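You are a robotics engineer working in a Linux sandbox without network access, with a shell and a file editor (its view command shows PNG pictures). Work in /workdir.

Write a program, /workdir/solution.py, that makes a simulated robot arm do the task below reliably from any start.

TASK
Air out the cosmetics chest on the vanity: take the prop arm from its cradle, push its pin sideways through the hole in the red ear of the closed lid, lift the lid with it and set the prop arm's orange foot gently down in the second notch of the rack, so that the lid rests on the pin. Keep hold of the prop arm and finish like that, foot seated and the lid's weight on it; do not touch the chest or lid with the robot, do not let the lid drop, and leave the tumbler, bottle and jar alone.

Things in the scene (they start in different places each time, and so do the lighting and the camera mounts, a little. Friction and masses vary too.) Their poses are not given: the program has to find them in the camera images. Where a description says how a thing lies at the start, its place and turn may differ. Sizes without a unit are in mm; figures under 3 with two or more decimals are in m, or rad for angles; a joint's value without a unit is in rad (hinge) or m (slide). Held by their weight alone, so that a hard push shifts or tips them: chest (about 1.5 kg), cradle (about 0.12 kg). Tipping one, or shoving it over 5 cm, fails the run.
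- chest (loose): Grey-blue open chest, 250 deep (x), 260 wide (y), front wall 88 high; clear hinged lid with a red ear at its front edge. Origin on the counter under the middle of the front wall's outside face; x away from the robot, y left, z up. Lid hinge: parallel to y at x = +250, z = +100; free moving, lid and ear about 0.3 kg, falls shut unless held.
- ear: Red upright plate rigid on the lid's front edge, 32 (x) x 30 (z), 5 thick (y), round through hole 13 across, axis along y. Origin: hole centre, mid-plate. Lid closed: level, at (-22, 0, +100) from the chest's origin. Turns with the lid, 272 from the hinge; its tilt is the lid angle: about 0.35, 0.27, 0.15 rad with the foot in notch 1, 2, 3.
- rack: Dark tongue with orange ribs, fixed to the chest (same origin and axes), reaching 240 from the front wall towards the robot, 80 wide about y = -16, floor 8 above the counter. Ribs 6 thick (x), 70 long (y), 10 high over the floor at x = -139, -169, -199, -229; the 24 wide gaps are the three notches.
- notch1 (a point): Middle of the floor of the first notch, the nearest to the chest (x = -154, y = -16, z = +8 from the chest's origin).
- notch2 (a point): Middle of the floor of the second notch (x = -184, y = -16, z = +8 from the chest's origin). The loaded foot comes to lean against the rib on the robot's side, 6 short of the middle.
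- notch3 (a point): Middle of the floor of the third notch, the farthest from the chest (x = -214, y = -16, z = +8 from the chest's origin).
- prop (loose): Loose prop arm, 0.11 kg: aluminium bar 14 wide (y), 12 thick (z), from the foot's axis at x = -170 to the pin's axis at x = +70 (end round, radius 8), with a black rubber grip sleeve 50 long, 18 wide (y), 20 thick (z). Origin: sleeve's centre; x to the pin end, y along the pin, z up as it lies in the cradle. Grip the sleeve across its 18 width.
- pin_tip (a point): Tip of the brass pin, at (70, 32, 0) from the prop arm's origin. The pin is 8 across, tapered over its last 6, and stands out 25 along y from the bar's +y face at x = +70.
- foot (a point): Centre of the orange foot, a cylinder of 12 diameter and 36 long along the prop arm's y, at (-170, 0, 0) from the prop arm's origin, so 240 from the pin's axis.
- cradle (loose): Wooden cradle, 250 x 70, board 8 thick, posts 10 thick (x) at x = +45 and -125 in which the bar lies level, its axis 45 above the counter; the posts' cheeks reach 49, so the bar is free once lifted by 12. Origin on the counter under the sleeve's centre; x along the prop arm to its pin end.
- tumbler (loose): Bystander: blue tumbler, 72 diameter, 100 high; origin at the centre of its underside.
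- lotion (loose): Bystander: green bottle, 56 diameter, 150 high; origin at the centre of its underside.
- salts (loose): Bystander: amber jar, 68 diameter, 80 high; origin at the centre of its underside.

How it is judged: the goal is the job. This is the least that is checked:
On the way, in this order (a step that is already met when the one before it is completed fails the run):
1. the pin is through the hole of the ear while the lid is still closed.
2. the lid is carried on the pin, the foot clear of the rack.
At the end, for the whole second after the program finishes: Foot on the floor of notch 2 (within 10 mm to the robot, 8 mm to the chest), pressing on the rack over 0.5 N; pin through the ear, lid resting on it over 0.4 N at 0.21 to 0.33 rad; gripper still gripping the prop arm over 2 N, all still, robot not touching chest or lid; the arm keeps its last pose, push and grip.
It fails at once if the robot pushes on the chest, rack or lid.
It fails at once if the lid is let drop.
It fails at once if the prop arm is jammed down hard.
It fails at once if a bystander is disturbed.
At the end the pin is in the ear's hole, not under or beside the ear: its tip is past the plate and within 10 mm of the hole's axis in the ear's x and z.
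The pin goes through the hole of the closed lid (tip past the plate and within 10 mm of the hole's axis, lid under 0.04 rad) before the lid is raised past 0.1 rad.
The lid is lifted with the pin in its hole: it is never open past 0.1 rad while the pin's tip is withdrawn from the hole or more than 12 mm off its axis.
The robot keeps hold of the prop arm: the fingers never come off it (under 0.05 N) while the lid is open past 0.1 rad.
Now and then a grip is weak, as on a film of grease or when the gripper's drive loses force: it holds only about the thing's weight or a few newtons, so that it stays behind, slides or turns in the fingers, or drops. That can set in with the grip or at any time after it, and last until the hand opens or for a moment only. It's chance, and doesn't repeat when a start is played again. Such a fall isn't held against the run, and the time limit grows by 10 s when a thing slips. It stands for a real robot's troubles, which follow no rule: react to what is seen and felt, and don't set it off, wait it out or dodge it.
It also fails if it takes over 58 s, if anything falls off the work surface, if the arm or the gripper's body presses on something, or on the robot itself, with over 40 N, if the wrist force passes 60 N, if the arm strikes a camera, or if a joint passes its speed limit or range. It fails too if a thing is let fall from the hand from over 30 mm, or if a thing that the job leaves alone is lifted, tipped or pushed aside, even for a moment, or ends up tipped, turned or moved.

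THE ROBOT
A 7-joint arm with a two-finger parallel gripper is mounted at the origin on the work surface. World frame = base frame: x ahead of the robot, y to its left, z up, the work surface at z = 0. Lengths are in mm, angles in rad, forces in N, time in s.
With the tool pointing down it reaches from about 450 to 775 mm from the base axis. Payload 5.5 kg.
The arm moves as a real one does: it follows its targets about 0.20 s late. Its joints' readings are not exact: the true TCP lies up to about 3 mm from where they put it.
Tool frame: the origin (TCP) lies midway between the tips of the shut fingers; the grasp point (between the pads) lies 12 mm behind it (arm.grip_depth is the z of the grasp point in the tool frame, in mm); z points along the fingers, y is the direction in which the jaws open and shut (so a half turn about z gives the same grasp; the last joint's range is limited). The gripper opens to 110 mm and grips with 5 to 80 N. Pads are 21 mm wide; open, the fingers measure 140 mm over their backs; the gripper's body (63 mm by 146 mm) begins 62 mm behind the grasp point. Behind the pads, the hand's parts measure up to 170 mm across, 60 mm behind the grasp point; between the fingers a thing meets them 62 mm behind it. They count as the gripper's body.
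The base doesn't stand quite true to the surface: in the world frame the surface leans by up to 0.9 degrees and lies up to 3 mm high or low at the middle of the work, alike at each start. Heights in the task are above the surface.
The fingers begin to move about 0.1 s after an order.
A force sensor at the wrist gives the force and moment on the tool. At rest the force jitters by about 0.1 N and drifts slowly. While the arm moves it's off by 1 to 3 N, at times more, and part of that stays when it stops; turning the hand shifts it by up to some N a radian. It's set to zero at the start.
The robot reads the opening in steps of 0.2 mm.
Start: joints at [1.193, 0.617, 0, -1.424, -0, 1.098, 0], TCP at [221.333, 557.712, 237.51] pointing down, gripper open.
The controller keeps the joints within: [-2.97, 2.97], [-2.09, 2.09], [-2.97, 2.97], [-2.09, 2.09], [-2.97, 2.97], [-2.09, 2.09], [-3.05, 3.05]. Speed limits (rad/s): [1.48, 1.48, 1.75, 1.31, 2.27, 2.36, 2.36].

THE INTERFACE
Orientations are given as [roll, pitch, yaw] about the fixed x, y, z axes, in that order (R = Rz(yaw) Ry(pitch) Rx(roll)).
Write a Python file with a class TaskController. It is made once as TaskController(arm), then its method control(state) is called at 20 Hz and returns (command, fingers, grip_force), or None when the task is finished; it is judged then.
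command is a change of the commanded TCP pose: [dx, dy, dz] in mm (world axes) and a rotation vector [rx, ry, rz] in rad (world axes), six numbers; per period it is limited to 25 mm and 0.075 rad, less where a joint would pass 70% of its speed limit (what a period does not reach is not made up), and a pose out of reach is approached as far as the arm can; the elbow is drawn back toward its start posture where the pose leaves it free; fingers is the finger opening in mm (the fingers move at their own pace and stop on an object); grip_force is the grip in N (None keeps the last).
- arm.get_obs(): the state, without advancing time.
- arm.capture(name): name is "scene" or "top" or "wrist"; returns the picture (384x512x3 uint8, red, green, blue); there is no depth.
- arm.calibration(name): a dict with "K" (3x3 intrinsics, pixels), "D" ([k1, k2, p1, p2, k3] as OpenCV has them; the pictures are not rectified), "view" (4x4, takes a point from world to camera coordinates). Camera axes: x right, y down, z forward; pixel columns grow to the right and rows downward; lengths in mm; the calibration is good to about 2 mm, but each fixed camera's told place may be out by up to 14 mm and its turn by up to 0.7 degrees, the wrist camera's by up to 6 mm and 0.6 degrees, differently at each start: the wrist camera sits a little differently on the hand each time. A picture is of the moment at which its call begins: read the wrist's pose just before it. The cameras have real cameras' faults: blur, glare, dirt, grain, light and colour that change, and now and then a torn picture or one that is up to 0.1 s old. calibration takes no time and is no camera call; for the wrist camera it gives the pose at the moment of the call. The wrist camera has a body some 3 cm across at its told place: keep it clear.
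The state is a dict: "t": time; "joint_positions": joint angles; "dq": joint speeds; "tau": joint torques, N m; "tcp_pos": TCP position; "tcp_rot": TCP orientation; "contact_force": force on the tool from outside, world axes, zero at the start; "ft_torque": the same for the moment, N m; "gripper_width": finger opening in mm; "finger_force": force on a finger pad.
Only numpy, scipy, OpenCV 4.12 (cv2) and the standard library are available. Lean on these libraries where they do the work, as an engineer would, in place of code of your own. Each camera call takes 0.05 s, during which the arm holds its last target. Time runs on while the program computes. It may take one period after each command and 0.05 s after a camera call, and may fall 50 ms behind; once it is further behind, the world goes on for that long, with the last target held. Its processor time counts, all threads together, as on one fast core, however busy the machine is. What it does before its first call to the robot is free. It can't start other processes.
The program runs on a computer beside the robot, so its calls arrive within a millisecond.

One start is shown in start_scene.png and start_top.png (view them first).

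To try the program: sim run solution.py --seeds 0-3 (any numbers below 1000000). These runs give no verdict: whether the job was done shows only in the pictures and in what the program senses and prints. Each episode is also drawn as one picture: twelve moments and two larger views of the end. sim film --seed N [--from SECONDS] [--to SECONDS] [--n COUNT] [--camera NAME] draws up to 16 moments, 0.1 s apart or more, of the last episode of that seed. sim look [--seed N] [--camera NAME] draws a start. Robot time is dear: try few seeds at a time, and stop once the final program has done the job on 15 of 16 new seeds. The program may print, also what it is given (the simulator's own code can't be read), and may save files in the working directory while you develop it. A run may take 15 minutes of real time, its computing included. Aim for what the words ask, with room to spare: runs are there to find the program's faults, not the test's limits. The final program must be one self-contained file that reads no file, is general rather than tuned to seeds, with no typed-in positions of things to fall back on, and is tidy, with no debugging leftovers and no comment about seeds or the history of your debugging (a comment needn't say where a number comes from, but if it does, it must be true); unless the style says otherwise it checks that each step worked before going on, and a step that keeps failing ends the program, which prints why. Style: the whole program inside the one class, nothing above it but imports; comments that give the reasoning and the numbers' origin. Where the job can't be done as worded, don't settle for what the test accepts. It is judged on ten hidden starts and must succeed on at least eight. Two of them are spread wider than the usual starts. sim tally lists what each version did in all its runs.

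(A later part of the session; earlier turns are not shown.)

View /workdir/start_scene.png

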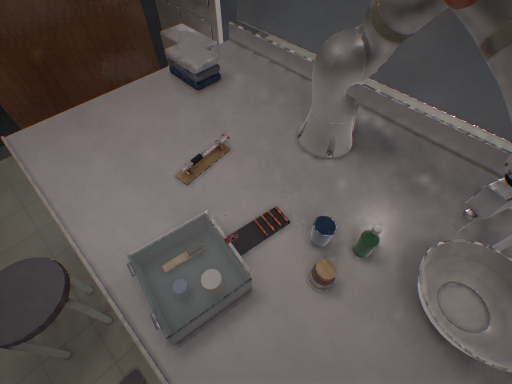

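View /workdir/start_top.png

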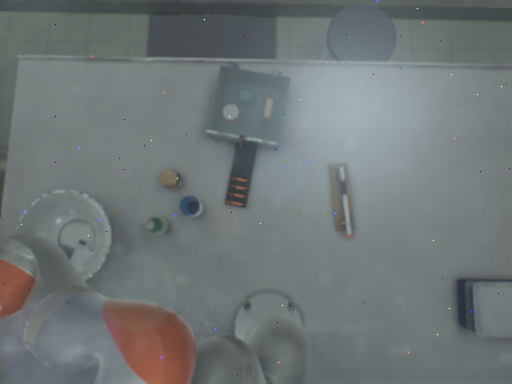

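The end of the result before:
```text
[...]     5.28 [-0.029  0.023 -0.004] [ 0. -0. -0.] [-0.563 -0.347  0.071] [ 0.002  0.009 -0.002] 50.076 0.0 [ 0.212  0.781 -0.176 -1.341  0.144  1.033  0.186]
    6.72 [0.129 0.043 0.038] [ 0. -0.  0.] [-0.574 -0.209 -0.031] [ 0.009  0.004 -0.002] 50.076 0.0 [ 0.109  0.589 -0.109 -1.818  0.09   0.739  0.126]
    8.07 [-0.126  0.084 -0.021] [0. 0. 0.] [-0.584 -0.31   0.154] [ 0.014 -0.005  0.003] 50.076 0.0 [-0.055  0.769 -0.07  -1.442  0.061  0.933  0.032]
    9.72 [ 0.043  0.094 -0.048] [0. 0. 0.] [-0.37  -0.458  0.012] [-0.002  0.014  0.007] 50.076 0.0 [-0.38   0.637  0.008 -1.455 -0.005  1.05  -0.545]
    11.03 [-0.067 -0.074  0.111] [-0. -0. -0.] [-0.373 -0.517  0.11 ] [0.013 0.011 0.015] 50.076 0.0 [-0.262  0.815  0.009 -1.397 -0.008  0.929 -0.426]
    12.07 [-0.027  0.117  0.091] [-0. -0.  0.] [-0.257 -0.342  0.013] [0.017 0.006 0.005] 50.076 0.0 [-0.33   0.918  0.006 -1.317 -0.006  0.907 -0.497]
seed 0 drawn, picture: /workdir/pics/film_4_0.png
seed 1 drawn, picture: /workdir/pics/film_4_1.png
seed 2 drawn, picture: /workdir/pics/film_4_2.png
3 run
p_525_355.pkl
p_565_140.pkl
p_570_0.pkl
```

```bash
cd /workdir; python3 -c "
import cv2,numpy as np,pickle
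I=[s['img'][...,::-1] for f in ('p_565_140','p_570_0') for s in pickle.load(open(f'd/{f}.pkl','rb'))[0]]
cv2.imwrite('m.png',np.vstack([np.hstack(I[k*3:k*3+3]) for k in range(4)]))"
```

View /workdir/m.png

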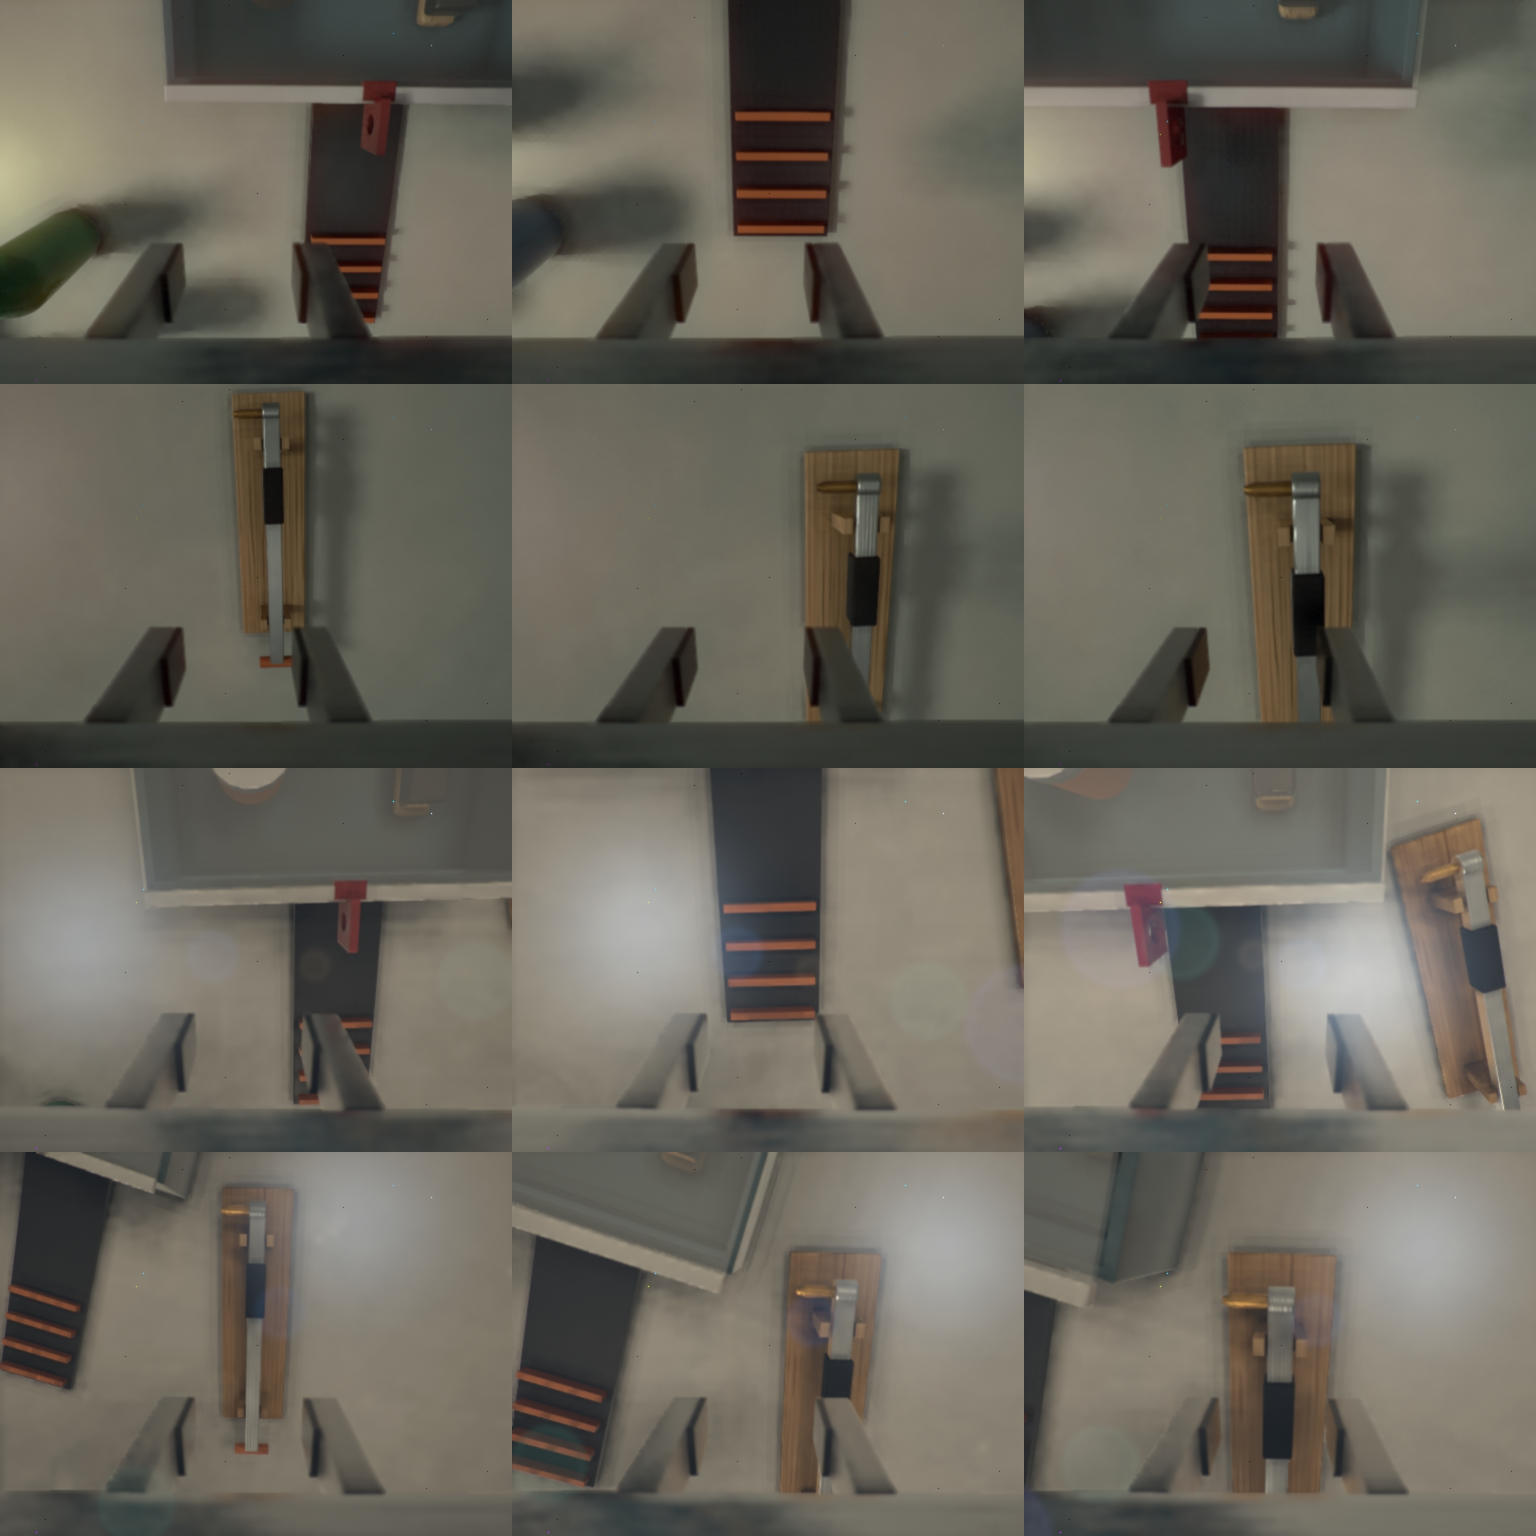

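```bash
cd /workdir; python3 -c "
import cv2,numpy as np,pickle
R=[]
for f,b in (('p_565_140',[(0,330,70),(2,95,75),(5,215,80),(1,115,235)]),('p_570_0',[(0,300,100),(2,75,105),(5,190,120),(1,120,235)])):
  S=pickle.load(open(f'd/{f}.pkl','rb'))[0]
  R.append(np.hstack([cv2.resize(S[i]['img'][y:y+100,x:x+90,::-1],None,fx=5,fy=5,interpolation=cv2.INTER_CUBIC) for i,x,y in b]))
  print(np.round(np.linalg.inv(S[0]['T'])@np.linalg.inv(S[0]['cal']['view']),3),S[0]['cal']['K'],S[0]['cal']['D'])
cv2.imwrite('m.png',cv2.convertScaleAbs(np.vstack(R),alpha=1.5))
L=pickle.load(open(f'd/{f}.pkl','rb'))[1]
np.set_printoptions(precision=2,suppress=True,linewidth=200)
for st,c in L[60:150:2]: print(round(st['t'],2),c[:3,3],st['tcp_pos']-c[:3,3],st['contact_force'],st['ft_torque']*1000)
"
```

View /workdir/m.png

```text
[[-1.00000e-03  9.59000e-01  2.84000e-01 -7.25530e+01]
 [-1.00000e+00 -1.00000e-03 -0.00000e+00 -3.08500e+00]
 [ 0.00000e+00 -2.84000e-01  9.59000e-01 -1.38327e+02]
 [ 0.00000e+00  0.00000e+00  0.00000e+00  1.00000e+00]] [[336.02133333   0.         255.5       ]
 [  0.         334.96533333 191.5       ]
 [  0.           0.           1.        ]] [-0.05921  0.055    0.       0.       0.     ]
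[[-1.00000e-03  9.59000e-01  2.84000e-01 -7.25480e+01]
 [-1.00000e+00 -1.00000e-03 -0.00000e+00 -3.08800e+00]
 [ 0.00000e+00 -2.84000e-01  9.59000e-01 -1.38333e+02]
 [ 0.00000e+00  0.00000e+00  0.00000e+00  1.00000e+00]] [[336.02133333   0.         255.5       ]
 [  0.         334.96533333 191.5       ]
 [  0.           0.           1.        ]] [-0.05921  0.055    0.       0.       0.     ]
3.88 [582.37 126.03 178.22] [-28.19  34.51   4.75] [-0.62  0.05  0.87] [-11.48 -11.11  14.27]
3.98 [592.67 113.71 176.53] [-26.22  32.08   4.42] [-0.16  0.12 -0.06] [-9.1  -3.77  4.57]
4.08 [601.99 102.57 175.  ] [-24.06  29.41   4.07] [ 0.63 -0.89 -0.51] [-14.88 -10.66 -12.05]
4.17 [610.22  92.73 173.65] [-21.7   26.5    3.67] [-1.8  -0.25  0.1 ] [-13.05  -9.57   5.11]
4.28 [617.28  84.29 172.49] [-19.15  23.37   3.22] [ 0.04 -0.29  0.4 ] [-14.03 -16.16   4.93]
4.38 [623.1   77.33 171.53] [-16.4   19.98   2.76] [-1.09 -0.75 -0.  ] [-6.24 -4.28  3.81]
4.47 [627.59  71.96 170.8 ] [-13.45  16.35   2.25] [-0.92 -0.04  0.49] [-9.28 -7.82 13.28]
4.58 [630.66  68.29 170.29] [-10.3   12.5    1.72] [-0.16 -0.3   0.05] [-17.61 -16.1   11.34]
4.67 [632.24  66.4  170.03] [-6.95  8.42  1.15] [-0.23 -0.69  0.49] [-13.03 -11.    -1.23]
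4.78 [632.44  66.16 170.  ] [-3.6   4.34  0.58] [ 0.31 -0.7  -0.28] [ -8.29 -14.99  15.2 ]
4.88 [632.44  66.16 170.  ] [-1.49  1.76  0.23] [ 0.02 -0.81  0.03] [-10.47 -13.     6.5 ]
4.97 [632.44  66.16 170.  ] [-0.56  0.64  0.07] [-0.59 -0.58 -0.26] [ -6.04 -14.     4.04]
5.08 [632.44  66.16 170.  ] [-0.19  0.23  0.02] [-0.49 -0.28 -0.09] [-5.98 -2.82  9.21]
5.17 [632.44  66.16 170.  ] [-0.08  0.08 -0.  ] [-0.55 -0.25 -0.07] [-1.5   2.43 -1.79]
5.28 [631.27  65.68 169.64] [1.14 0.5  0.35] [-0.56 -0.35  0.07] [ 2.33  8.67 -1.6 ]
5.42 [622.71  62.16 167.04] [9.63 3.96 2.93] [-0.26 -0.02  0.15] [ 11.92 -14.22  -5.25]
5.53 [607.66  55.98 162.46] [22.66  9.32  6.86] [0.06 0.27 0.44] [ 36.18 -69.44  -0.28]
5.62 [588.29  48.01 156.56] [35.2  14.41 10.64] [0.72 0.41 0.64] [ 42.82 -85.46   1.97]
5.72 [566.75  39.16 150.  ] [44.38 18.03 13.37] [ 1.08 -0.19  0.85] [ 30.9  -54.7    1.88]
5.83 [545.22  30.31 143.44] [49.06 19.78 14.72] [0.28 0.15 0.11] [ 22.94 -37.58   1.27]
5.92 [525.84  22.34 137.54] [48.75 19.5  14.56] [-0.7  -1.28  0.45] [ 17.5  -13.94   8.03]
6.03 [510.79  16.16 132.96] [43.26 17.18 12.87] [-0.93 -0.15  0.58] [ 0.09 24.78 -0.73]
6.12 [502.23  12.64 130.36] [32.53 12.8   9.63] [-1.23 -0.66 -0.06] [-18.81  50.71   5.18]
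6.22 [501.06  12.16 130.  ] [17.84  6.9   5.23] [-1.96 -0.88 -0.38] [-25.91  88.15   7.82]
6.33 [501.06  12.16 130.  ] [7.53 2.83 2.2 ] [-1.94 -0.68 -0.53] [-31.74  86.32   3.63]
6.42 [501.06  12.16 130.  ] [2.82 1.03 0.83] [-1.11 -0.65 -0.3 ] [-7.89 41.33  9.18]
6.53 [501.06  12.16 130.  ] [1.08 0.37 0.33] [-0.76 -0.7  -0.16] [ 4.48 20.24  7.55]
6.62 [501.06  12.16 130.  ] [0.37 0.13 0.11] [-0.74 -0.51  0.06] [ 9.04 16.97  4.81]
6.72 [502.29  11.32 130.11] [-1.09  0.87 -0.07] [-0.57 -0.21 -0.03] [ 9.16  4.17 -1.98]
6.88 [511.1    5.32 130.92] [-9.94  6.78 -0.91] [-0.88 -0.17  0.25] [17.85 34.95  4.82]
6.97 [526.3   -5.01 132.32] [-23.04  15.73  -2.12] [-2.01  0.27 -0.24] [61.09 76.82 16.53]
7.08 [545.32 -17.95 134.07] [-34.9   23.94  -3.2 ] [-1.73  0.69 -0.32] [58.81 89.88  9.93]
7.17 [565.61 -31.76 135.93] [-42.48  29.32  -3.91] [-1.04  0.42 -0.06] [62.81 66.68  7.87]
7.28 [584.63 -44.69 137.68] [-44.6   31.02  -4.1 ] [-0.92 -0.99  1.06] [31.57 34.58 11.93]
7.38 [599.82 -55.03 139.08] [-40.94  28.67  -3.77] [-0.92 -0.1   0.55] [ 3.65 -8.24 11.73]
7.47 [608.64 -61.03 139.89] [-31.38  22.13  -2.91] [ 0.42 -1.37  0.41] [-11.08 -42.01   1.03]
7.58 [609.86 -61.86 140.  ] [-17.22  12.28  -1.61] [ 1.34 -1.38  0.67] [-45.79 -77.91  13.49]
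7.67 [609.86 -61.86 140.  ] [-7.21  5.17 -0.67] [ 1.21 -1.6   0.26] [-49.61 -91.59   3.03]
7.78 [609.86 -61.86 140.  ] [-2.71  1.91 -0.3 ] [-0.19 -0.47 -0.14] [-27.28 -32.39  14.73]
7.88 [609.86 -61.86 140.  ] [-0.99  0.68 -0.13] [-0.47 -0.66  0.01] [ -6.54 -13.24  10.62]
7.97 [609.86 -61.86 140.  ] [-0.35  0.24 -0.05] [-0.56 -0.47  0.12] [ 4.51 -7.69  5.06]
8.07 [609.54 -62.8  140.45] [ 0.2   1.03 -0.47] [-0.58 -0.31  0.15] [13.93 -5.37  2.87]
8.22 [607.1 -69.8 143.8] [ 2.71  7.9  -3.77] [-0.53 -0.16 -0.04] [21.79  5.63  6.  ]
8.32 [602.69 -82.45 149.86] [ 6.54 18.97 -9.06] [-0.23  0.72 -0.45] [ 69.38 -15.61  -6.9 ]
8.43 [596.81 -99.34 157.95] [ 10.45  30.17 -14.42] [ 0.39  0.36 -0.56] [ 76.65 -18.95   5.54]
```

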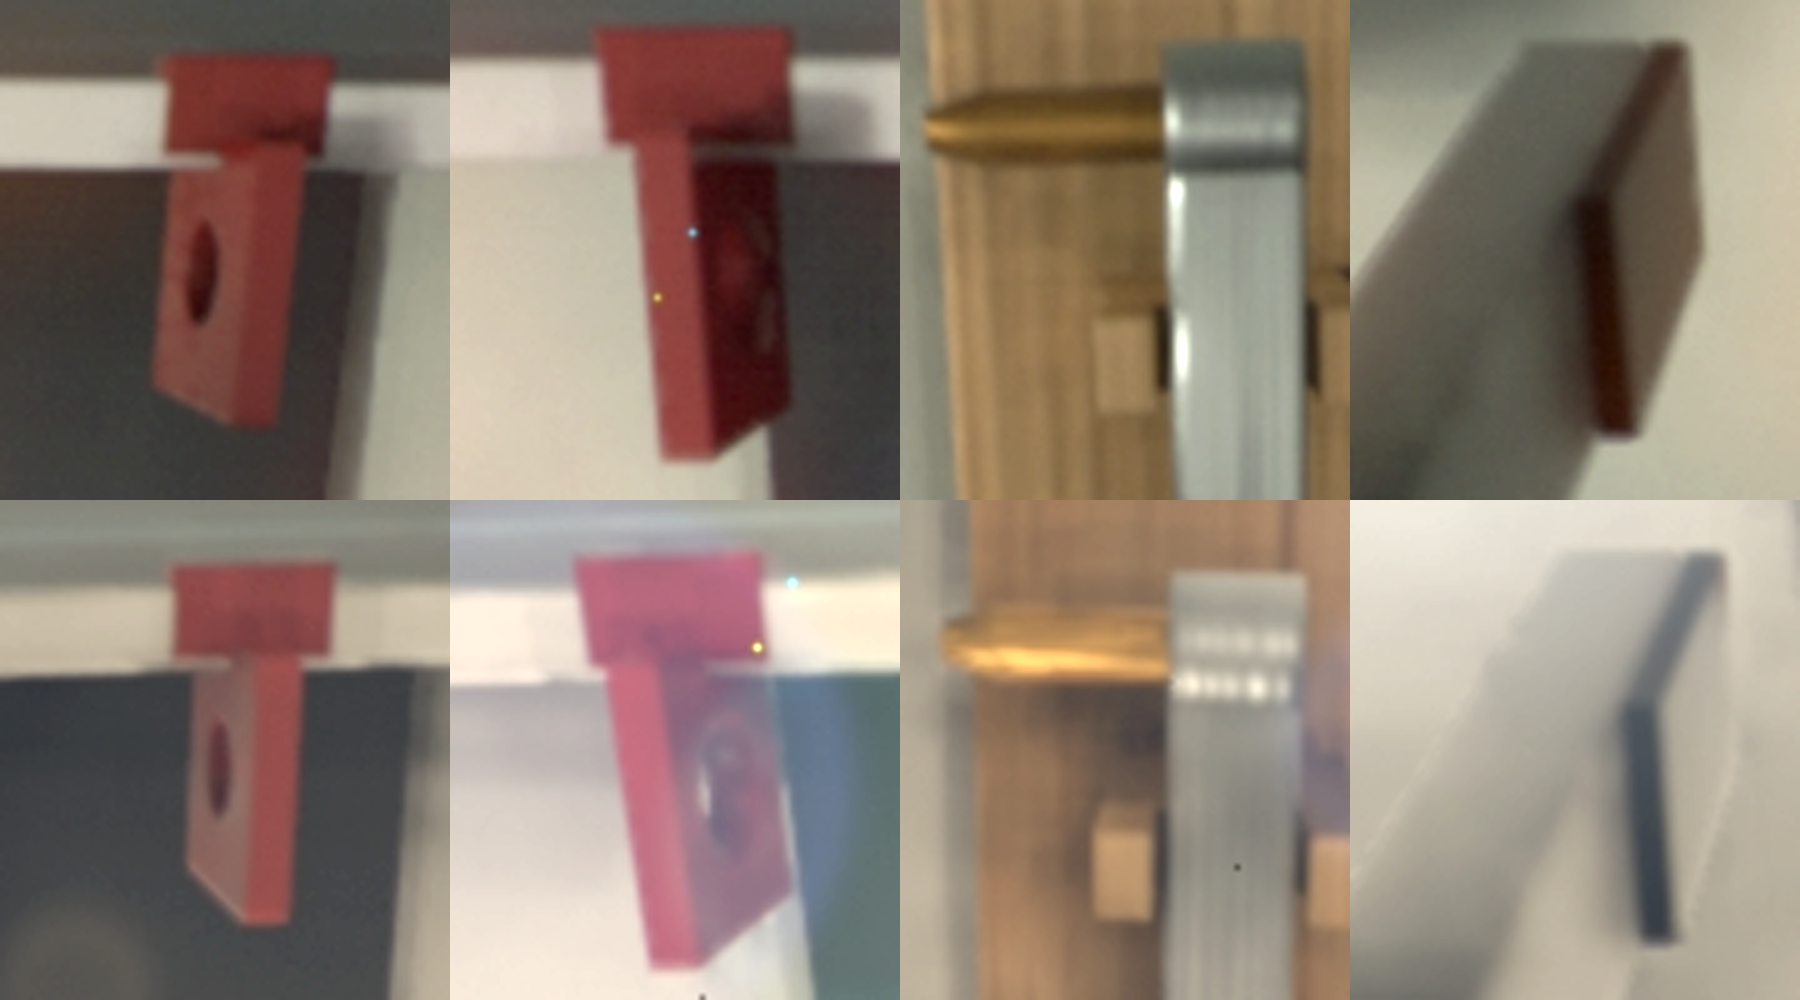

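```bash
cd /workdir; cat > core.py <<'E'
import itertools

import cv2
import numpy as np
from scipy.optimize import least_squares
from scipy.spatial.transform import Rotation


class TaskController:
    """Props the chest's lid open with the prop arm.  Units: mm, rad, N, s; poses are 4x4.

    The fixed cameras only say where to look.  The wrist camera then sees the chest and the prop
    from several sides, and one least-squares fit of their outlines gives both poses and the
    camera's true mount.  That is needed: the pin has 2.5 mm of play in the hole, while the told
    mount may be 6 mm out.  The job is a generator that yields one command per control period.
    """

    class Failed(Exception):
        """A step did not work and trying again will not help."""

    class Slipped(Exception):
        """The prop is not held as it was gripped."""

    # Chest frame, from the task's description.
    HINGE = np.array([250.0, 100.0])    # x, z
    EAR = np.array([-22.0, 0.0, 100.0])
    EAR_RADIUS = 272.0
    RACK_Y = -16.0                      # with the bar here the pin's tip is 13.5 past the plate
    SEAT = np.array([-186.0, 14.0])     # foot's axis: 2 short of notch 2's middle, floor 8 + radius 6
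    # Prop frame, from the task's description.
    PIN_X, FOOT_X = 70.0, -170.0

    # Weights on red, green, blue that make a part brighter than whatever is behind it.
    DARK, RED, ORANGE = (-0.33, -0.33, -0.33), (1.0, -1.0, 0.0), (1.0, 0.0, -1.0)
    ANY = "any"                         # bare metal may be lighter or darker than its background

    PERIOD = 0.05

    def __init__(self, arm):
        cv2.setNumThreads(1)            # all threads' time is charged, so more of them gain nothing
        self.arm = arm
        self.parts = self.build_models()
        self.state = arm.get_obs()
        self.target = self.tcp()        # the commanded pose: the sum of the commands sent
        self.opening, self.grip = 110.0, 60.0
        self.lens = arm.calibration("wrist")
        self.told_mount = np.linalg.inv(self.lens["view"] @ self.tcp())
        self.mount = self.told_mount    # camera in the tool frame
        self.poses = {}                 # "chest" and "prop" in the world
        self.views = []
        self.steps = self.job()

    def control(self, state):
        self.state = state
        try:
            return next(self.steps), self.opening, self.grip
        except StopIteration:
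            print("Done: the foot is seated in notch 2 and the lid rests on the pin.")
        except self.Failed as why:
            print(f"Giving up: {why}.")
        return None

    # ------------------------------------------------------------------ geometry

    @staticmethod
    def pose(shift=(0, 0, 0), turn=(0, 0, 0)):
        T = np.eye(4)
        T[:3, :3] = cv2.Rodrigues(np.array(turn, float))[0]
        T[:3, 3] = shift
        return T

    @staticmethod
    def apply(T, points):
        return np.asarray(points) @ T[:3, :3].T + T[:3, 3]

    @staticmethod
    def difference(goal, start):
        """Shift and rotation vector, in the poses' common axes, that take start to goal."""
        turn = Rotation.from_matrix(goal[:3, :3] @ start[:3, :3].T).as_rotvec()
        return np.r_[goal[:3, 3] - start[:3, 3], turn]

    def displaced(self, start, step):
        T = self.pose(turn=step[3:]) @ start
        T[:3, 3] = start[:3, 3] + step[:3]
        return T

    def levelled(self, T):
        return self.pose(T[:3, 3], (0, 0, np.arctan2(T[1, 0], T[0, 0])))

    def hand_at(self, frame, place, roll=0.0, pitch=0.0, yaw=0.0):
        """Tool pose in a thing's frame; with no angles it points down, camera on the +x side."""
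        turn = Rotation.from_euler("xyz", [roll, pitch, yaw]).as_rotvec()
        return frame @ self.pose(place, turn) @ self.pose(turn=(0, np.pi, 0))

    def tcp(self):
        state = self.arm.get_obs()
        return self.pose(state["tcp_pos"], Rotation.from_euler("xyz", state["tcp_rot"]).as_rotvec())

    @staticmethod
    def box(x, y, z):
        return np.array(list(itertools.product(x, y, z)), float)

    def build_models(self):
        """Each thing as convex parts: name -> (corners, colour, layer, weight).

        A part hides the outlines of the parts in its own and lower layers.  Parts without a colour
        only hide; their sizes are generous estimates from wrist pictures, as is the radius of the
        pin's tip.  All other sizes are the task's.
        """
        def turned(x, *rings):
            angles = np.arange(16) * np.pi / 8
            return np.array([(x + r * np.cos(a), y, r * np.sin(a)) for y, r in rings for a in angles])

        chest = {
            # Its own shadow blurs the rack's outline, so it counts for little.
            "rack": (self.box((-240, 0), (-56, 24), (0, 8)), self.DARK, 0, 0.3),
            "body": (self.box((-8, 250), (-135, 135), (0, 104)), None, 2, 0),
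            "bracket": (self.box((-7, 10), (-11, 11), (98, 108)), None, 3, 0),
            "ear": (self.box((-16, 16), (-2.5, 2.5), (-15, 15)) + self.EAR, self.RED, 3, 1.5)}
        for x in (-139, -169, -199, -229):
            chest[f"rib{x}"] = (self.box((x - 3, x + 3), (-51, 19), (8, 18)), self.ORANGE, 1, 0.7)
        prop = {
            "bar": (self.box((self.FOOT_X, self.PIN_X), (-7, 7), (-6, 6)), self.ANY, 0, 0.6),
            "head": (turned(self.PIN_X, (-7, 8), (7, 8)), self.ANY, 0, 1.0),
            "sleeve": (self.box((-25, 25), (-9, 9), (-10, 10)), self.DARK, 1, 1.0),
            "pin": (turned(self.PIN_X, (7, 4), (26, 4), (32, 1.5)), self.ORANGE, 0, 1.0),
            "foot": (turned(self.FOOT_X, (-18, 6), (18, 6)), self.ORANGE, 0, 1.0)}
        return {"chest": chest, "prop": prop}

    # ------------------------------------------------------------------ fixed cameras

    @staticmethod
    def pixels(lens, points):
        """Camera coordinates to pixels, by OpenCV's lens model."""
        k1, k2, p1, p2, k3 = lens["D"]
        depth = np.maximum(points[..., 2], 1.0)
        x, y = points[..., 0] / depth, points[..., 1] / depth
        r2 = np.minimum(x * x + y * y, 1.5)     # the polynomial means nothing outside the picture
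        radial = 1 + r2 * (k1 + r2 * (k2 + r2 * k3))
        bent = np.stack([x * radial + 2 * p1 * x * y + p2 * (r2 + 2 * x * x),
                         y * radial + 2 * p2 * x * y + p1 * (r2 + 2 * y * y)], -1)
        return bent * np.diag(lens["K"])[:2] + lens["K"][:2, 2]

    def plan_view(self, camera, grid):
        """How much darker and warmer than the counter around it each grid point looks."""
        lens = self.arm.calibration(camera)
        picture = cv2.GaussianBlur(cv2.medianBlur(self.arm.capture(camera), 3), (0, 0), 0.8)
        where = self.pixels(lens, self.apply(lens["view"], grid)).astype(np.float32)
        plan = cv2.remap(picture, where, None, cv2.INTER_LINEAR, borderMode=cv2.BORDER_REPLICATE)
        # Ratios to the local median cancel the light's level and colour.
        ratio = np.log((plan + 8.0) / (cv2.medianBlur(plan, 61) + 8.0)).astype(np.float32)
        return np.dstack([np.clip(-2.0 * ratio.mean(2), -0.2, 1),
                          np.clip(2.5 * (ratio[..., 0] - ratio[..., 2]), -0.2, 1)])

    def rough_poses(self, cameras):
        """Chest and prop to some 25 mm and 0.1 rad, by matching their plans to the counter's."""
        cell = 8.0
        xs, ys = np.arange(200, 1100, cell), np.arange(-700, 700, cell)
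        grid = np.dstack([*np.meshgrid(xs, ys), np.full((len(ys), len(xs)), 12.0)])
        plans = [self.plan_view(camera, grid) for camera in cameras]
        # Per thing: its origin's height, and patches (x0, x1, y0, y1, dark, warm) painted in order.
        drawings = {
            "chest": (0, [(-270, 100, -100, 70, 0, 0), (-60, 100, -170, 170, 0, 0),
                          (0, 100, -130, 130, 0.5, -0.1), (-240, 0, -56, 24, 1, 0),
                          (-232, -136, -51, 19, 0.9, 0.7)]),
            "prop": (45, [(-190, 120, -60, 60, 0, 0), (-160, 90, -35, 35, 0.6, 1)])}
        u, v = np.meshgrid(*[np.arange(-36, 37) * cell] * 2)
        yaws = np.radians(np.arange(-75, 76, 5))    # both things lie with +x away from the robot
        found = {}
        for thing, (height, patches) in drawings.items():
            scores = np.zeros((len(plans), len(yaws), len(ys), len(xs)), np.float32)
            for k, yaw in enumerate(yaws):
                x, y = u * np.cos(yaw) + v * np.sin(yaw), v * np.cos(yaw) - u * np.sin(yaw)
                drawing, mask = np.zeros(u.shape + (2,), np.float32), np.zeros(u.shape, np.float32)
                for x0, x1, y0, y1, *look in patches:
                    inside = (x > x0) & (x < x1) & (y > y0) & (y < y1)
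                    drawing[inside], mask[inside] = look, 1
                drawing[mask > 0] -= drawing[mask > 0].mean(0)
                for n, plan in enumerate(plans):
                    scores[n, k] = self.correlation(plan, drawing, mask)
            # The first camera gives the place.  The others, which may disagree with it by a few
            # cells, only vote, so that glare in one picture cannot mislead.
            total = scores[0] + sum(maximum_filter(other, (3, 9, 9)) for other in scores[1:])
            k, row, column = np.unravel_index(total.argmax(), total.shape)
            found[thing] = self.pose((xs[column], ys[row], height), (0, 0, yaws[k]))
        return found

    @staticmethod
    def correlation(plan, drawing, mask):
        """Normalised correlation, with a floor on the variance so that bare counter scores low."""
        match = sum(cv2.filter2D(plan[..., c], -1, drawing[..., c]) for c in (0, 1))
        spread = (cv2.filter2D((plan ** 2).sum(2), -1, mask)
                  - (cv2.filter2D(plan, -1, mask) ** 2).sum(2) / mask.sum())
        return match / np.sqrt((spread + 0.01 * mask.sum()) * (drawing ** 2).sum())

    # ------------------------------------------------------------------ wrist camera

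    def photograph(self, frames=3):
        """A wrist view.  The median of three frames removes a torn one and some grain."""
        tool, half = self.tcp(), self.state["gripper_width"] / 2
        stack = np.array([self.arm.capture("wrist") for _ in range(frames)], np.float32)
        picture = stack[0] if frames == 1 else stack.sum(0) - stack.max(0) - stack.min(0)
        # What the hand hides, in the tool frame: the task's sizes and a margin for the mount.
        hand = [self.box((-14, 14), (side * (half - 2), side * (half + 20)), (-75, 3)) for side in (-1, 1)]
        hand.append(self.box((-24, 32), (-85, 85), (-80, -72)))
        return {"tool": tool, "picture": cv2.GaussianBlur(picture, (0, 0), 0.8), "hiding": hand}

    def outline(self, view, parts, pose, spacing=3.0):
        """Visible outline of a thing at a pose: its points (thing's frame), their pixels, the
        outward normals there and the name of the part that each belongs to."""
        to_camera = np.linalg.inv(view["tool"] @ self.mount) @ pose
        corners = {name: self.pixels(self.lens, self.apply(to_camera, part[0])).astype(np.float32)
                   for name, part in parts.items()}
        hiding = [self.pixels(self.lens, self.apply(np.linalg.inv(self.mount), solid))
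                  for solid in view["hiding"]]
        size = np.array(view["picture"].shape[1::-1])
        pieces = []
        for name, (solid, colour, layer, _) in parts.items():
            if colour is None:
                continue
            ring = cv2.convexHull(corners[name], returnPoints=False).ravel()
            sides = corners[name][np.roll(ring, -1)] - corners[name][ring]
            lengths = np.linalg.norm(sides, axis=1) + 1e-6
            ends = np.cumsum(lengths)
            along = np.arange(0, ends[-1], max(spacing, ends[-1] / 200))
            k = np.minimum(np.searchsorted(ends, along), len(ring) - 1)
            share = ((ends[k] - along) / lengths[k])[:, None]
            points = solid[ring[k]] * share + solid[np.roll(ring, -1)[k]] * (1 - share)
            normals = sides[k, ::-1] * (1, -1) / lengths[k, None]
            where = self.pixels(self.lens, self.apply(to_camera, points))
            hidden = np.ones(size[::-1], np.uint8)
            hidden[4:-4, 4:-4] = 0
            for cover in hiding + [corners[n] for n in parts if n != name and parts[n][2] >= layer]:
                hull = cv2.convexHull(np.clip(cover, -4000, 4000).round().astype(np.int32))
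                cv2.fillConvexPoly(hidden, hull, 1)
                cv2.polylines(hidden, [hull], True, 1, 4)
            column, row = np.clip(where.round(), 0, size - 1).astype(int).T
            seen = hidden[row, column] == 0
            pieces.append((points[seen], where[seen], normals[seen], np.full(seen.sum(), name)))
        return [np.concatenate(column) for column in zip(*pieces)]

    def edges(self, view, parts, pose, reach):
        """The picture's edges within reach (pixels) of a thing's expected outline."""
        points, where, normals, names = self.outline(view, parts, pose)
        offsets, strengths, weights = np.zeros((3, len(points)))
        across = np.arange(-reach - 1, reach + 1.1, 0.5)
        for name in set(names):
            own, (_, colour, _, weight) = names == name, parts[name]
            lines = (where[own, None] + across[:, None] * normals[own, None]).astype(np.float32)
            profile = cv2.remap(view["picture"], lines, None, cv2.INTER_CUBIC,
                                borderMode=cv2.BORDER_REPLICATE)
            fall = profile[:, :-2] - profile[:, 2:]
            fall = np.sqrt((fall ** 2).mean(2)) if colour is self.ANY else fall @ colour
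            best = fall[:, 1:-1].argmax(1) + 1
            before, peak, after = (fall[np.arange(len(best)), best + d] for d in (-1, 0, 1))
            vertex = 0.5 * (after - before) / np.maximum(2 * peak - before - after, 1e-6)
            offsets[own] = across[best + 1] + 0.5 * np.clip(vertex, -1, 1)
            # Up to 1.5 grey levels a pixel is taken for grain, 5 or more for a sure edge.
            strengths[own] = np.clip((peak - 1.5) / 3.5, 0, 1) * (peak >= np.maximum(before, after))
            weights[own] = weight * strengths[own]
        return {"points": points, "pixels": where + offsets[:, None] * normals, "normals": normals,
                "weights": weights, "names": names, "hit": (np.abs(offsets) < 1.5) & (strengths > 0.1)}

    def misfit(self, edges, to_camera):
        where = self.pixels(self.lens, self.apply(to_camera, edges["points"]))
        error = ((where - edges["pixels"]) * edges["normals"]).sum(1)
        # Cauchy's loss at 0.7 pixel: shadows and glints give some false edges.
        return edges["weights"] * np.sign(error) * 0.7 * np.sqrt(np.log1p((error / 0.7) ** 2))

    def agreement(self, view, parts, pose, names=None):
        """Share of the (named parts') outline that lies on an edge in the picture."""
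        edges = self.edges(view, parts, pose, 3)
        hits = edges["hit"][np.isin(edges["names"], names or list(parts))]
        return hits.mean() if len(hits) >= 8 else 0.0

    def search(self, view, parts, guesses, span, step=2.0):
        """Of the guesses, each shifted by up to span in x and y, the one that fits best."""
        soft = cv2.GaussianBlur(view["picture"], (0, 0), 0.7 * step)
        slope = np.stack([cv2.Sobel(soft, -1, *order, scale=-0.125) for order in ((1, 0), (0, 1))], 2)
        slopes = {colour: slope @ np.float32(self.DARK if colour is self.ANY else colour)
                  for colour in {part[1] for part in parts.values()} - {None}}
        shifts = np.float32(list(itertools.product(np.arange(-span, span + 1, step), repeat=2)))
        to_camera = np.linalg.inv(view["tool"] @ self.mount)
        best_score, best = -np.inf, guesses[0]
        for guess in guesses:
            points, where, normals, names = self.outline(view, parts, guess, spacing=7.0)
            rates = [self.pixels(self.lens, self.apply(to_camera @ self.pose(axis) @ guess, points)) - where
                     for axis in np.eye(3)[:2]]
            rates, score = np.float32(rates), np.zeros(len(shifts))
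            for name in set(names):
                own, (_, colour, _, weight) = names == name, parts[name]
                places = np.float32(where[own]) + np.tensordot(shifts, rates[:, own], 1)
                found = cv2.remap(slopes[colour], places, None, cv2.INTER_NEAREST)
                fall = np.einsum("spc,pc->sp", found, np.float32(normals[own]))
                fall = np.abs(fall) if colour is self.ANY else fall
                # Saturation makes many faint edges count for more than a few strong ones.
                score += weight * (fall / (np.abs(fall) + 4)).sum(1)
            if score.max() > best_score:
                best_score, best = score.max(), self.pose((*shifts[score.argmax()], 0)) @ guess
        return best

    def fit_one(self, view, parts, guess, sigmas, reaches=(6, 3)):
        """A pose from one view; sigmas say how far the guess may be out, in the thing's axes."""
        to_camera, x = np.linalg.inv(view["tool"] @ self.mount), np.zeros(6)

        def posed(x):
            return guess @ self.pose(*(x * sigmas).reshape(2, 3))

        for reach in reaches:
            edges = self.edges(view, parts, posed(x), reach)
            x = least_squares(lambda x: np.r_[self.misfit(edges, to_camera @ posed(x)), x], x,
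                              method="lm", ftol=1e-3).x
        return posed(x)

    def fit_all(self, reaches=(8, 3)):
        """Fit the mount and the things' poses to all views; the newest view's edges are sought."""
        things = sorted({view["thing"] for view in self.views})
        start = [self.told_mount] + [self.poses[thing] for thing in things]
        # The mount's sigmas are half its stated limits; the things are next to free.
        sigmas = np.repeat([3, 0.005] + [20, 0.05] * len(things), 3)

        def posed(x):
            mount, *poses = (T @ self.pose(*d) for T, d in zip(start, (x * sigmas).reshape(-1, 2, 3)))
            return mount, dict(zip(things, poses))

        def residuals(x):
            mount, poses = posed(x)
            # The prop is too slim for its roll to be seen; it lies flat to the counter's lean.
            flat = [pose[2, 1] / 0.01 for pose in poses.values()]
            return np.concatenate([x, flat] + [
                self.misfit(v["edges"], np.linalg.inv(v["tool"] @ mount) @ poses[v["thing"]])
                for v in self.views])

        x, thing = np.zeros(len(sigmas)), self.views[-1]["thing"]
        for reach in reaches:
            for view in self.views:
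                if view["thing"] == thing:
                    view["edges"] = self.edges(view, self.parts[thing], self.poses[thing],
                                               reach if view is self.views[-1] else 3)
            x = least_squares(residuals, x, ftol=1e-3, max_nfev=12).x
            self.mount, poses = posed(x)
            self.poses.update(poses)

    # ------------------------------------------------------------------ motion

    def command(self, pose):
        step = self.difference(pose, self.target)
        self.target = pose
        return step

    def wait(self, seconds):
        for _ in range(round(seconds / self.PERIOD)):
            yield np.zeros(6)

    def settle(self):
        """Wait until the arm, which runs 0.2 s late, has come to rest."""
        yield from self.wait(0.2)
        for _ in range(20):
            before = self.tcp()
            yield np.zeros(6)
            step = self.difference(self.tcp(), before)
            if np.linalg.norm(step[:3]) < 0.12 and np.linalg.norm(step[3:]) < 0.0005:
                return

    def ramp(self, seconds):
        """Shares of a path, one per period, starting and ending at rest."""
        u = np.linspace(0, 1, int(max(seconds, 0.25) / self.PERIOD) + 2)[1:]
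        return u * u * (3 - 2 * u)

    def glide(self, goal, speed=200.0, spin=0.6):
        start = self.target
        step = self.difference(goal, start)
        for share in self.ramp(max(np.linalg.norm(step[:3]) / speed, np.linalg.norm(step[3:]) / spin)):
            yield self.command(self.displaced(start, share * step))

    def move(self, goal, speed=200.0, tolerance=1.0):
        """A straight move in free space, ending at rest.  What the joints' speed limit swallowed
        on the way shows as a gap at the end, and is made up."""
        for _ in range(3):
            yield from self.glide(goal, speed)
            yield from self.settle()
            gap = self.difference(goal, self.tcp())
            gap = np.linalg.norm(gap[:3]) + 200 * np.linalg.norm(gap[3:])
            if gap > 0.7:
                self.target = self.tcp()
            if gap < tolerance:
                return
        raise self.Failed(f"the arm cannot reach {goal[:3, 3].round()}")

    # ------------------------------------------------------------------ the job

E
sed -i 's/^from scipy.optimize/from scipy.ndimage import maximum_filter\nfrom scipy.optimize/' core.py
cat > job0.py <<'E'
    def job(self):
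        import pickle,time
        np.set_printoptions(precision=3,suppress=True,linewidth=200)
        fixed={n:(self.arm.calibration(n),self.arm.capture(n)) for n in('top','scene')}
        rough=self.rough_poses(['top','scene']);self.poses=dict(rough);print(self.arm.get_obs()['t'])
        for thing,vs in (('chest',[((-100,-10,200),0,0,0),((-70,30,185),-.25,-.15,.5),((-40,-50,180),.25,.3,-.5)]),('prop',[((-40,0,150),0,0,0),((-10,-25,100),.35,0,0),((20,0,50),0,.45,0)])):
            for i,v in enumerate(vs):
                yield from self.move(self.hand_at(self.levelled(self.poses[thing]),*v),tolerance=20)
                view=self.photograph();view['thing']=thing;self.views.append(view)
                t=time.process_time()
                if i==0:
                    self.poses[thing]=self.search(view,self.parts[thing],[self.poses[thing]@self.pose(turn=(0,0,a)) for a in np.arange(-.16,.161,.02)],40)
                t1=time.process_time()
                self.fit_all()
                print(round(self.state['t'],1),thing,self.difference(self.poses[thing],np.eye(4)),self.difference(self.mount,self.told_mount),np.array([self.agreement(view,self.parts[thing],self.poses[thing]),t1-t,time.process_time()-t1]),self.state['joint_positions'][[3,5]])
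        pickle.dump(dict(views=self.views,poses=self.poses,mount=self.mount,told=self.told_mount,lens=self.lens,rough=rough,fixed=fixed),open('d/v_%d_%d.pkl'%tuple(rough['chest'][:2,3]),'wb'))
        print([self.difference(r,np.eye(4)) for r in rough.values()])
E
cat core.py job0.py > probe.py; sim run probe.py --seeds 0-2; ls d
```

```text
seed 0: ran (15.67 s, 1.18 s of it while the program computed)
  peaks (forces smoothed over 0.04 s; joint_speed as a share of its limit): {'wrist_N': 2.11, 'joint_speed': 0.59}
  printed:
    1.0917
    4.3 chest [689.546 119.477  -5.098   0.001   0.014  -0.167] [-0.016 -0.031 -0.115  0.    -0.     0.   ] [0.805 0.124 0.02 ] [-1.475  1.024]
    6.0 chest [693.045 118.769   2.566   0.005  -0.005  -0.166] [-2.127  0.506 -0.985  0.004  0.     0.001] [0.565 0.    0.032] [-1.465  0.832]
    8.7 chest [693.547 117.772  -1.543   0.003   0.     -0.175] [-3.111  0.214  0.508  0.004 -0.     0.01 ] [0.803 0.    0.036] [-1.222  1.19 ]
    11.2 prop [ 555.554 -212.605   36.134   -0.003    0.027    0.344] [-3.128  0.203  0.53   0.004 -0.     0.01 ] [0.93  0.077 0.064] [-1.552  0.976]
    12.6 prop [ 557.208 -211.321   39.089    0.014    0.012    0.346] [-2.87   1.008  1.238  0.005 -0.004  0.009] [0.91  0.    0.072] [-1.206  1.278]
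    14.2 prop [ 557.281 -211.695   40.603    0.019    0.009    0.346] [-3.092  2.969  0.357  0.013 -0.003  0.008] [0.879 0.    0.082] [-1.043  1.395]
    [array([680.   , 124.   ,   0.   ,   0.   ,   0.   ,  -0.175]), array([ 568.   , -204.   ,   45.   ,    0.   ,    0.   ,    0.349])]
    Done: the foot is seated in notch 2 and the lid rests on the pin.
seed 1: ran (15.53 s, 1.28 s of it while the program computed)
  peaks (forces smoothed over 0.04 s; joint_speed as a share of its limit): {'wrist_N': 2.4, 'joint_speed': 0.66}
  printed:
    1.1083
    4.3 chest [687.979 161.704   0.079   0.007  -0.002   0.171] [-0.002  0.006  0.002  0.002  0.    -0.   ] [0.764 0.1   0.023] [-1.445  1.034]
    5.9 chest [690.437 158.082   0.256   0.006  -0.006   0.172] [-1.31  -3.201  0.858  0.005 -0.001  0.   ] [0.668 0.    0.032] [-1.553  0.726]
    8.5 chest [691.885 156.856  -3.059   0.003   0.002   0.17 ] [-3.421 -4.214  1.144  0.005 -0.     0.002] [0.755 0.    0.048] [-1.005  1.379]
    10.9 prop [ 553.722 -238.958   33.046   -0.015    0.034    0.295] [-3.271 -4.508  1.083  0.004 -0.001  0.003] [0.914 0.076 0.072] [-1.599  0.955]
    12.3 prop [ 552.924 -240.465   40.07    -0.001    0.001    0.3  ] [-1.174 -6.15  -3.156  0.004 -0.001  0.003] [0.838 0.    0.152] [-1.2    1.269]
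    14.0 prop [ 554.379 -239.395   40.89     0.005    0.007    0.299] [-1.922 -4.244 -1.876  0.008 -0.003  0.002] [0.773 0.    0.1  ] [-1.008  1.412]
    [array([680.   , 180.   ,   0.   ,   0.   ,   0.   ,   0.175]), array([ 552.   , -212.   ,   45.   ,    0.   ,    0.   ,    0.262])]
    Done: the foot is seated in notch 2 and the lid rests on the pin.
seed 2: ran (15.69 s, 1.24 s of it while the program computed)
  peaks (forces smoothed over 0.04 s; joint_speed as a share of its limit): {'wrist_N': 2.03, 'joint_speed': 0.49}
  printed:
    1.125
    4.8 chest [677.803  -4.346  -3.205  -0.004  -0.003  -0.146] [-0.004  0.008 -0.072 -0.001 -0.     0.   ] [0.764 0.1   0.02 ] [-1.527  1.001]
    6.5 chest [680.686  -3.209  -0.041   0.001  -0.006  -0.142] [-2.639  0.794 -1.693 -0.001  0.001 -0.001] [0.642 0.    0.036] [-1.623  0.71 ]
    9.1 chest [681.163  -4.173  -0.978   0.001   0.     -0.141] [-4.118 -0.281 -2.475 -0.002  0.002 -0.004] [0.759 0.    0.036] [-1.189  1.273]
    11.2 prop [ 590.656 -214.268   40.478   -0.       0.02     0.152] [-4.113 -0.278 -2.496 -0.002  0.002 -0.004] [0.935 0.077 0.088] [-1.431  1.027]
    12.5 prop [ 591.373 -213.643   39.989    0.014    0.013    0.156] [-3.65   0.325 -2.094 -0.002 -0.001 -0.005] [0.911 0.    0.091] [-1.147  1.266]
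    14.2 prop [ 592.084 -213.461   40.788    0.016    0.005    0.155] [-4.186  1.562 -1.981  0.002 -0.002 -0.005] [0.903 0.    0.088] [-0.785  1.562]
    [array([680.   ,  12.   ,   0.   ,   0.   ,   0.   ,  -0.087]), array([ 608.   , -212.   ,   45.   ,    0.   ,    0.   ,    0.087])]
    Done: the foot is seated in notch 2 and the lid rests on the pin.
seed 0 drawn, picture: /workdir/pics/film_7_0.png
seed 1 drawn, picture: /workdir/pics/film_7_1.png
seed 2 drawn, picture: /workdir/pics/film_7_2.png
3 run
p_525_355.pkl
p_565_140.pkl
p_570_0.pkl
v_680_12.pkl
v_680_124.pkl
v_680_180.pkl
```

```bash
cd /workdir; cat > viz.py <<'E'
import pickle,sys,cv2,numpy as np,importlib
def load(f,mod='probe'):
    TC=importlib.import_module(mod).TaskController
    d=pickle.load(open(f,'rb'));s=TC.__new__(TC);s.parts=s.build_models()
    s.views=d['views'];s.poses=d['poses'];s.mount=d['mount'];s.told_mount=d['told'];s.lens=d['lens'];return s,d
def draw(s,v,items,z=2,crop=None):
    im=cv2.resize(np.clip(v['picture'][...,::-1]*1.3,0,255).astype(np.uint8),None,fx=z,fy=z,interpolation=cv2.INTER_CUBIC)
    for parts,pose in items:
        _,w,n,_=s.outline(v,parts,pose);e=s.edges(v,parts,pose,3)
        for p,h in zip(w,e['hit']): cv2.circle(im,tuple(np.round((p+.5)*z-.5).astype(int)),1,(0,255,0) if h else (255,0,255),-1)
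    if crop: im=im[crop[1]*z:crop[3]*z,crop[0]*z:crop[2]*z]
    return im
if __name__=='__main__':
    s,d=load(sys.argv[1]);I=[draw(s,v,[(s.parts[v['thing']],s.poses[v['thing']])],2,(90,0,420,384)) for v in s.views]
    cv2.imwrite('m.png',np.vstack([np.hstack(I[:3]),np.hstack(I[3:6])]))
E
python3 viz.py d/v_680_124.pkl
```

View /workdir/m.png

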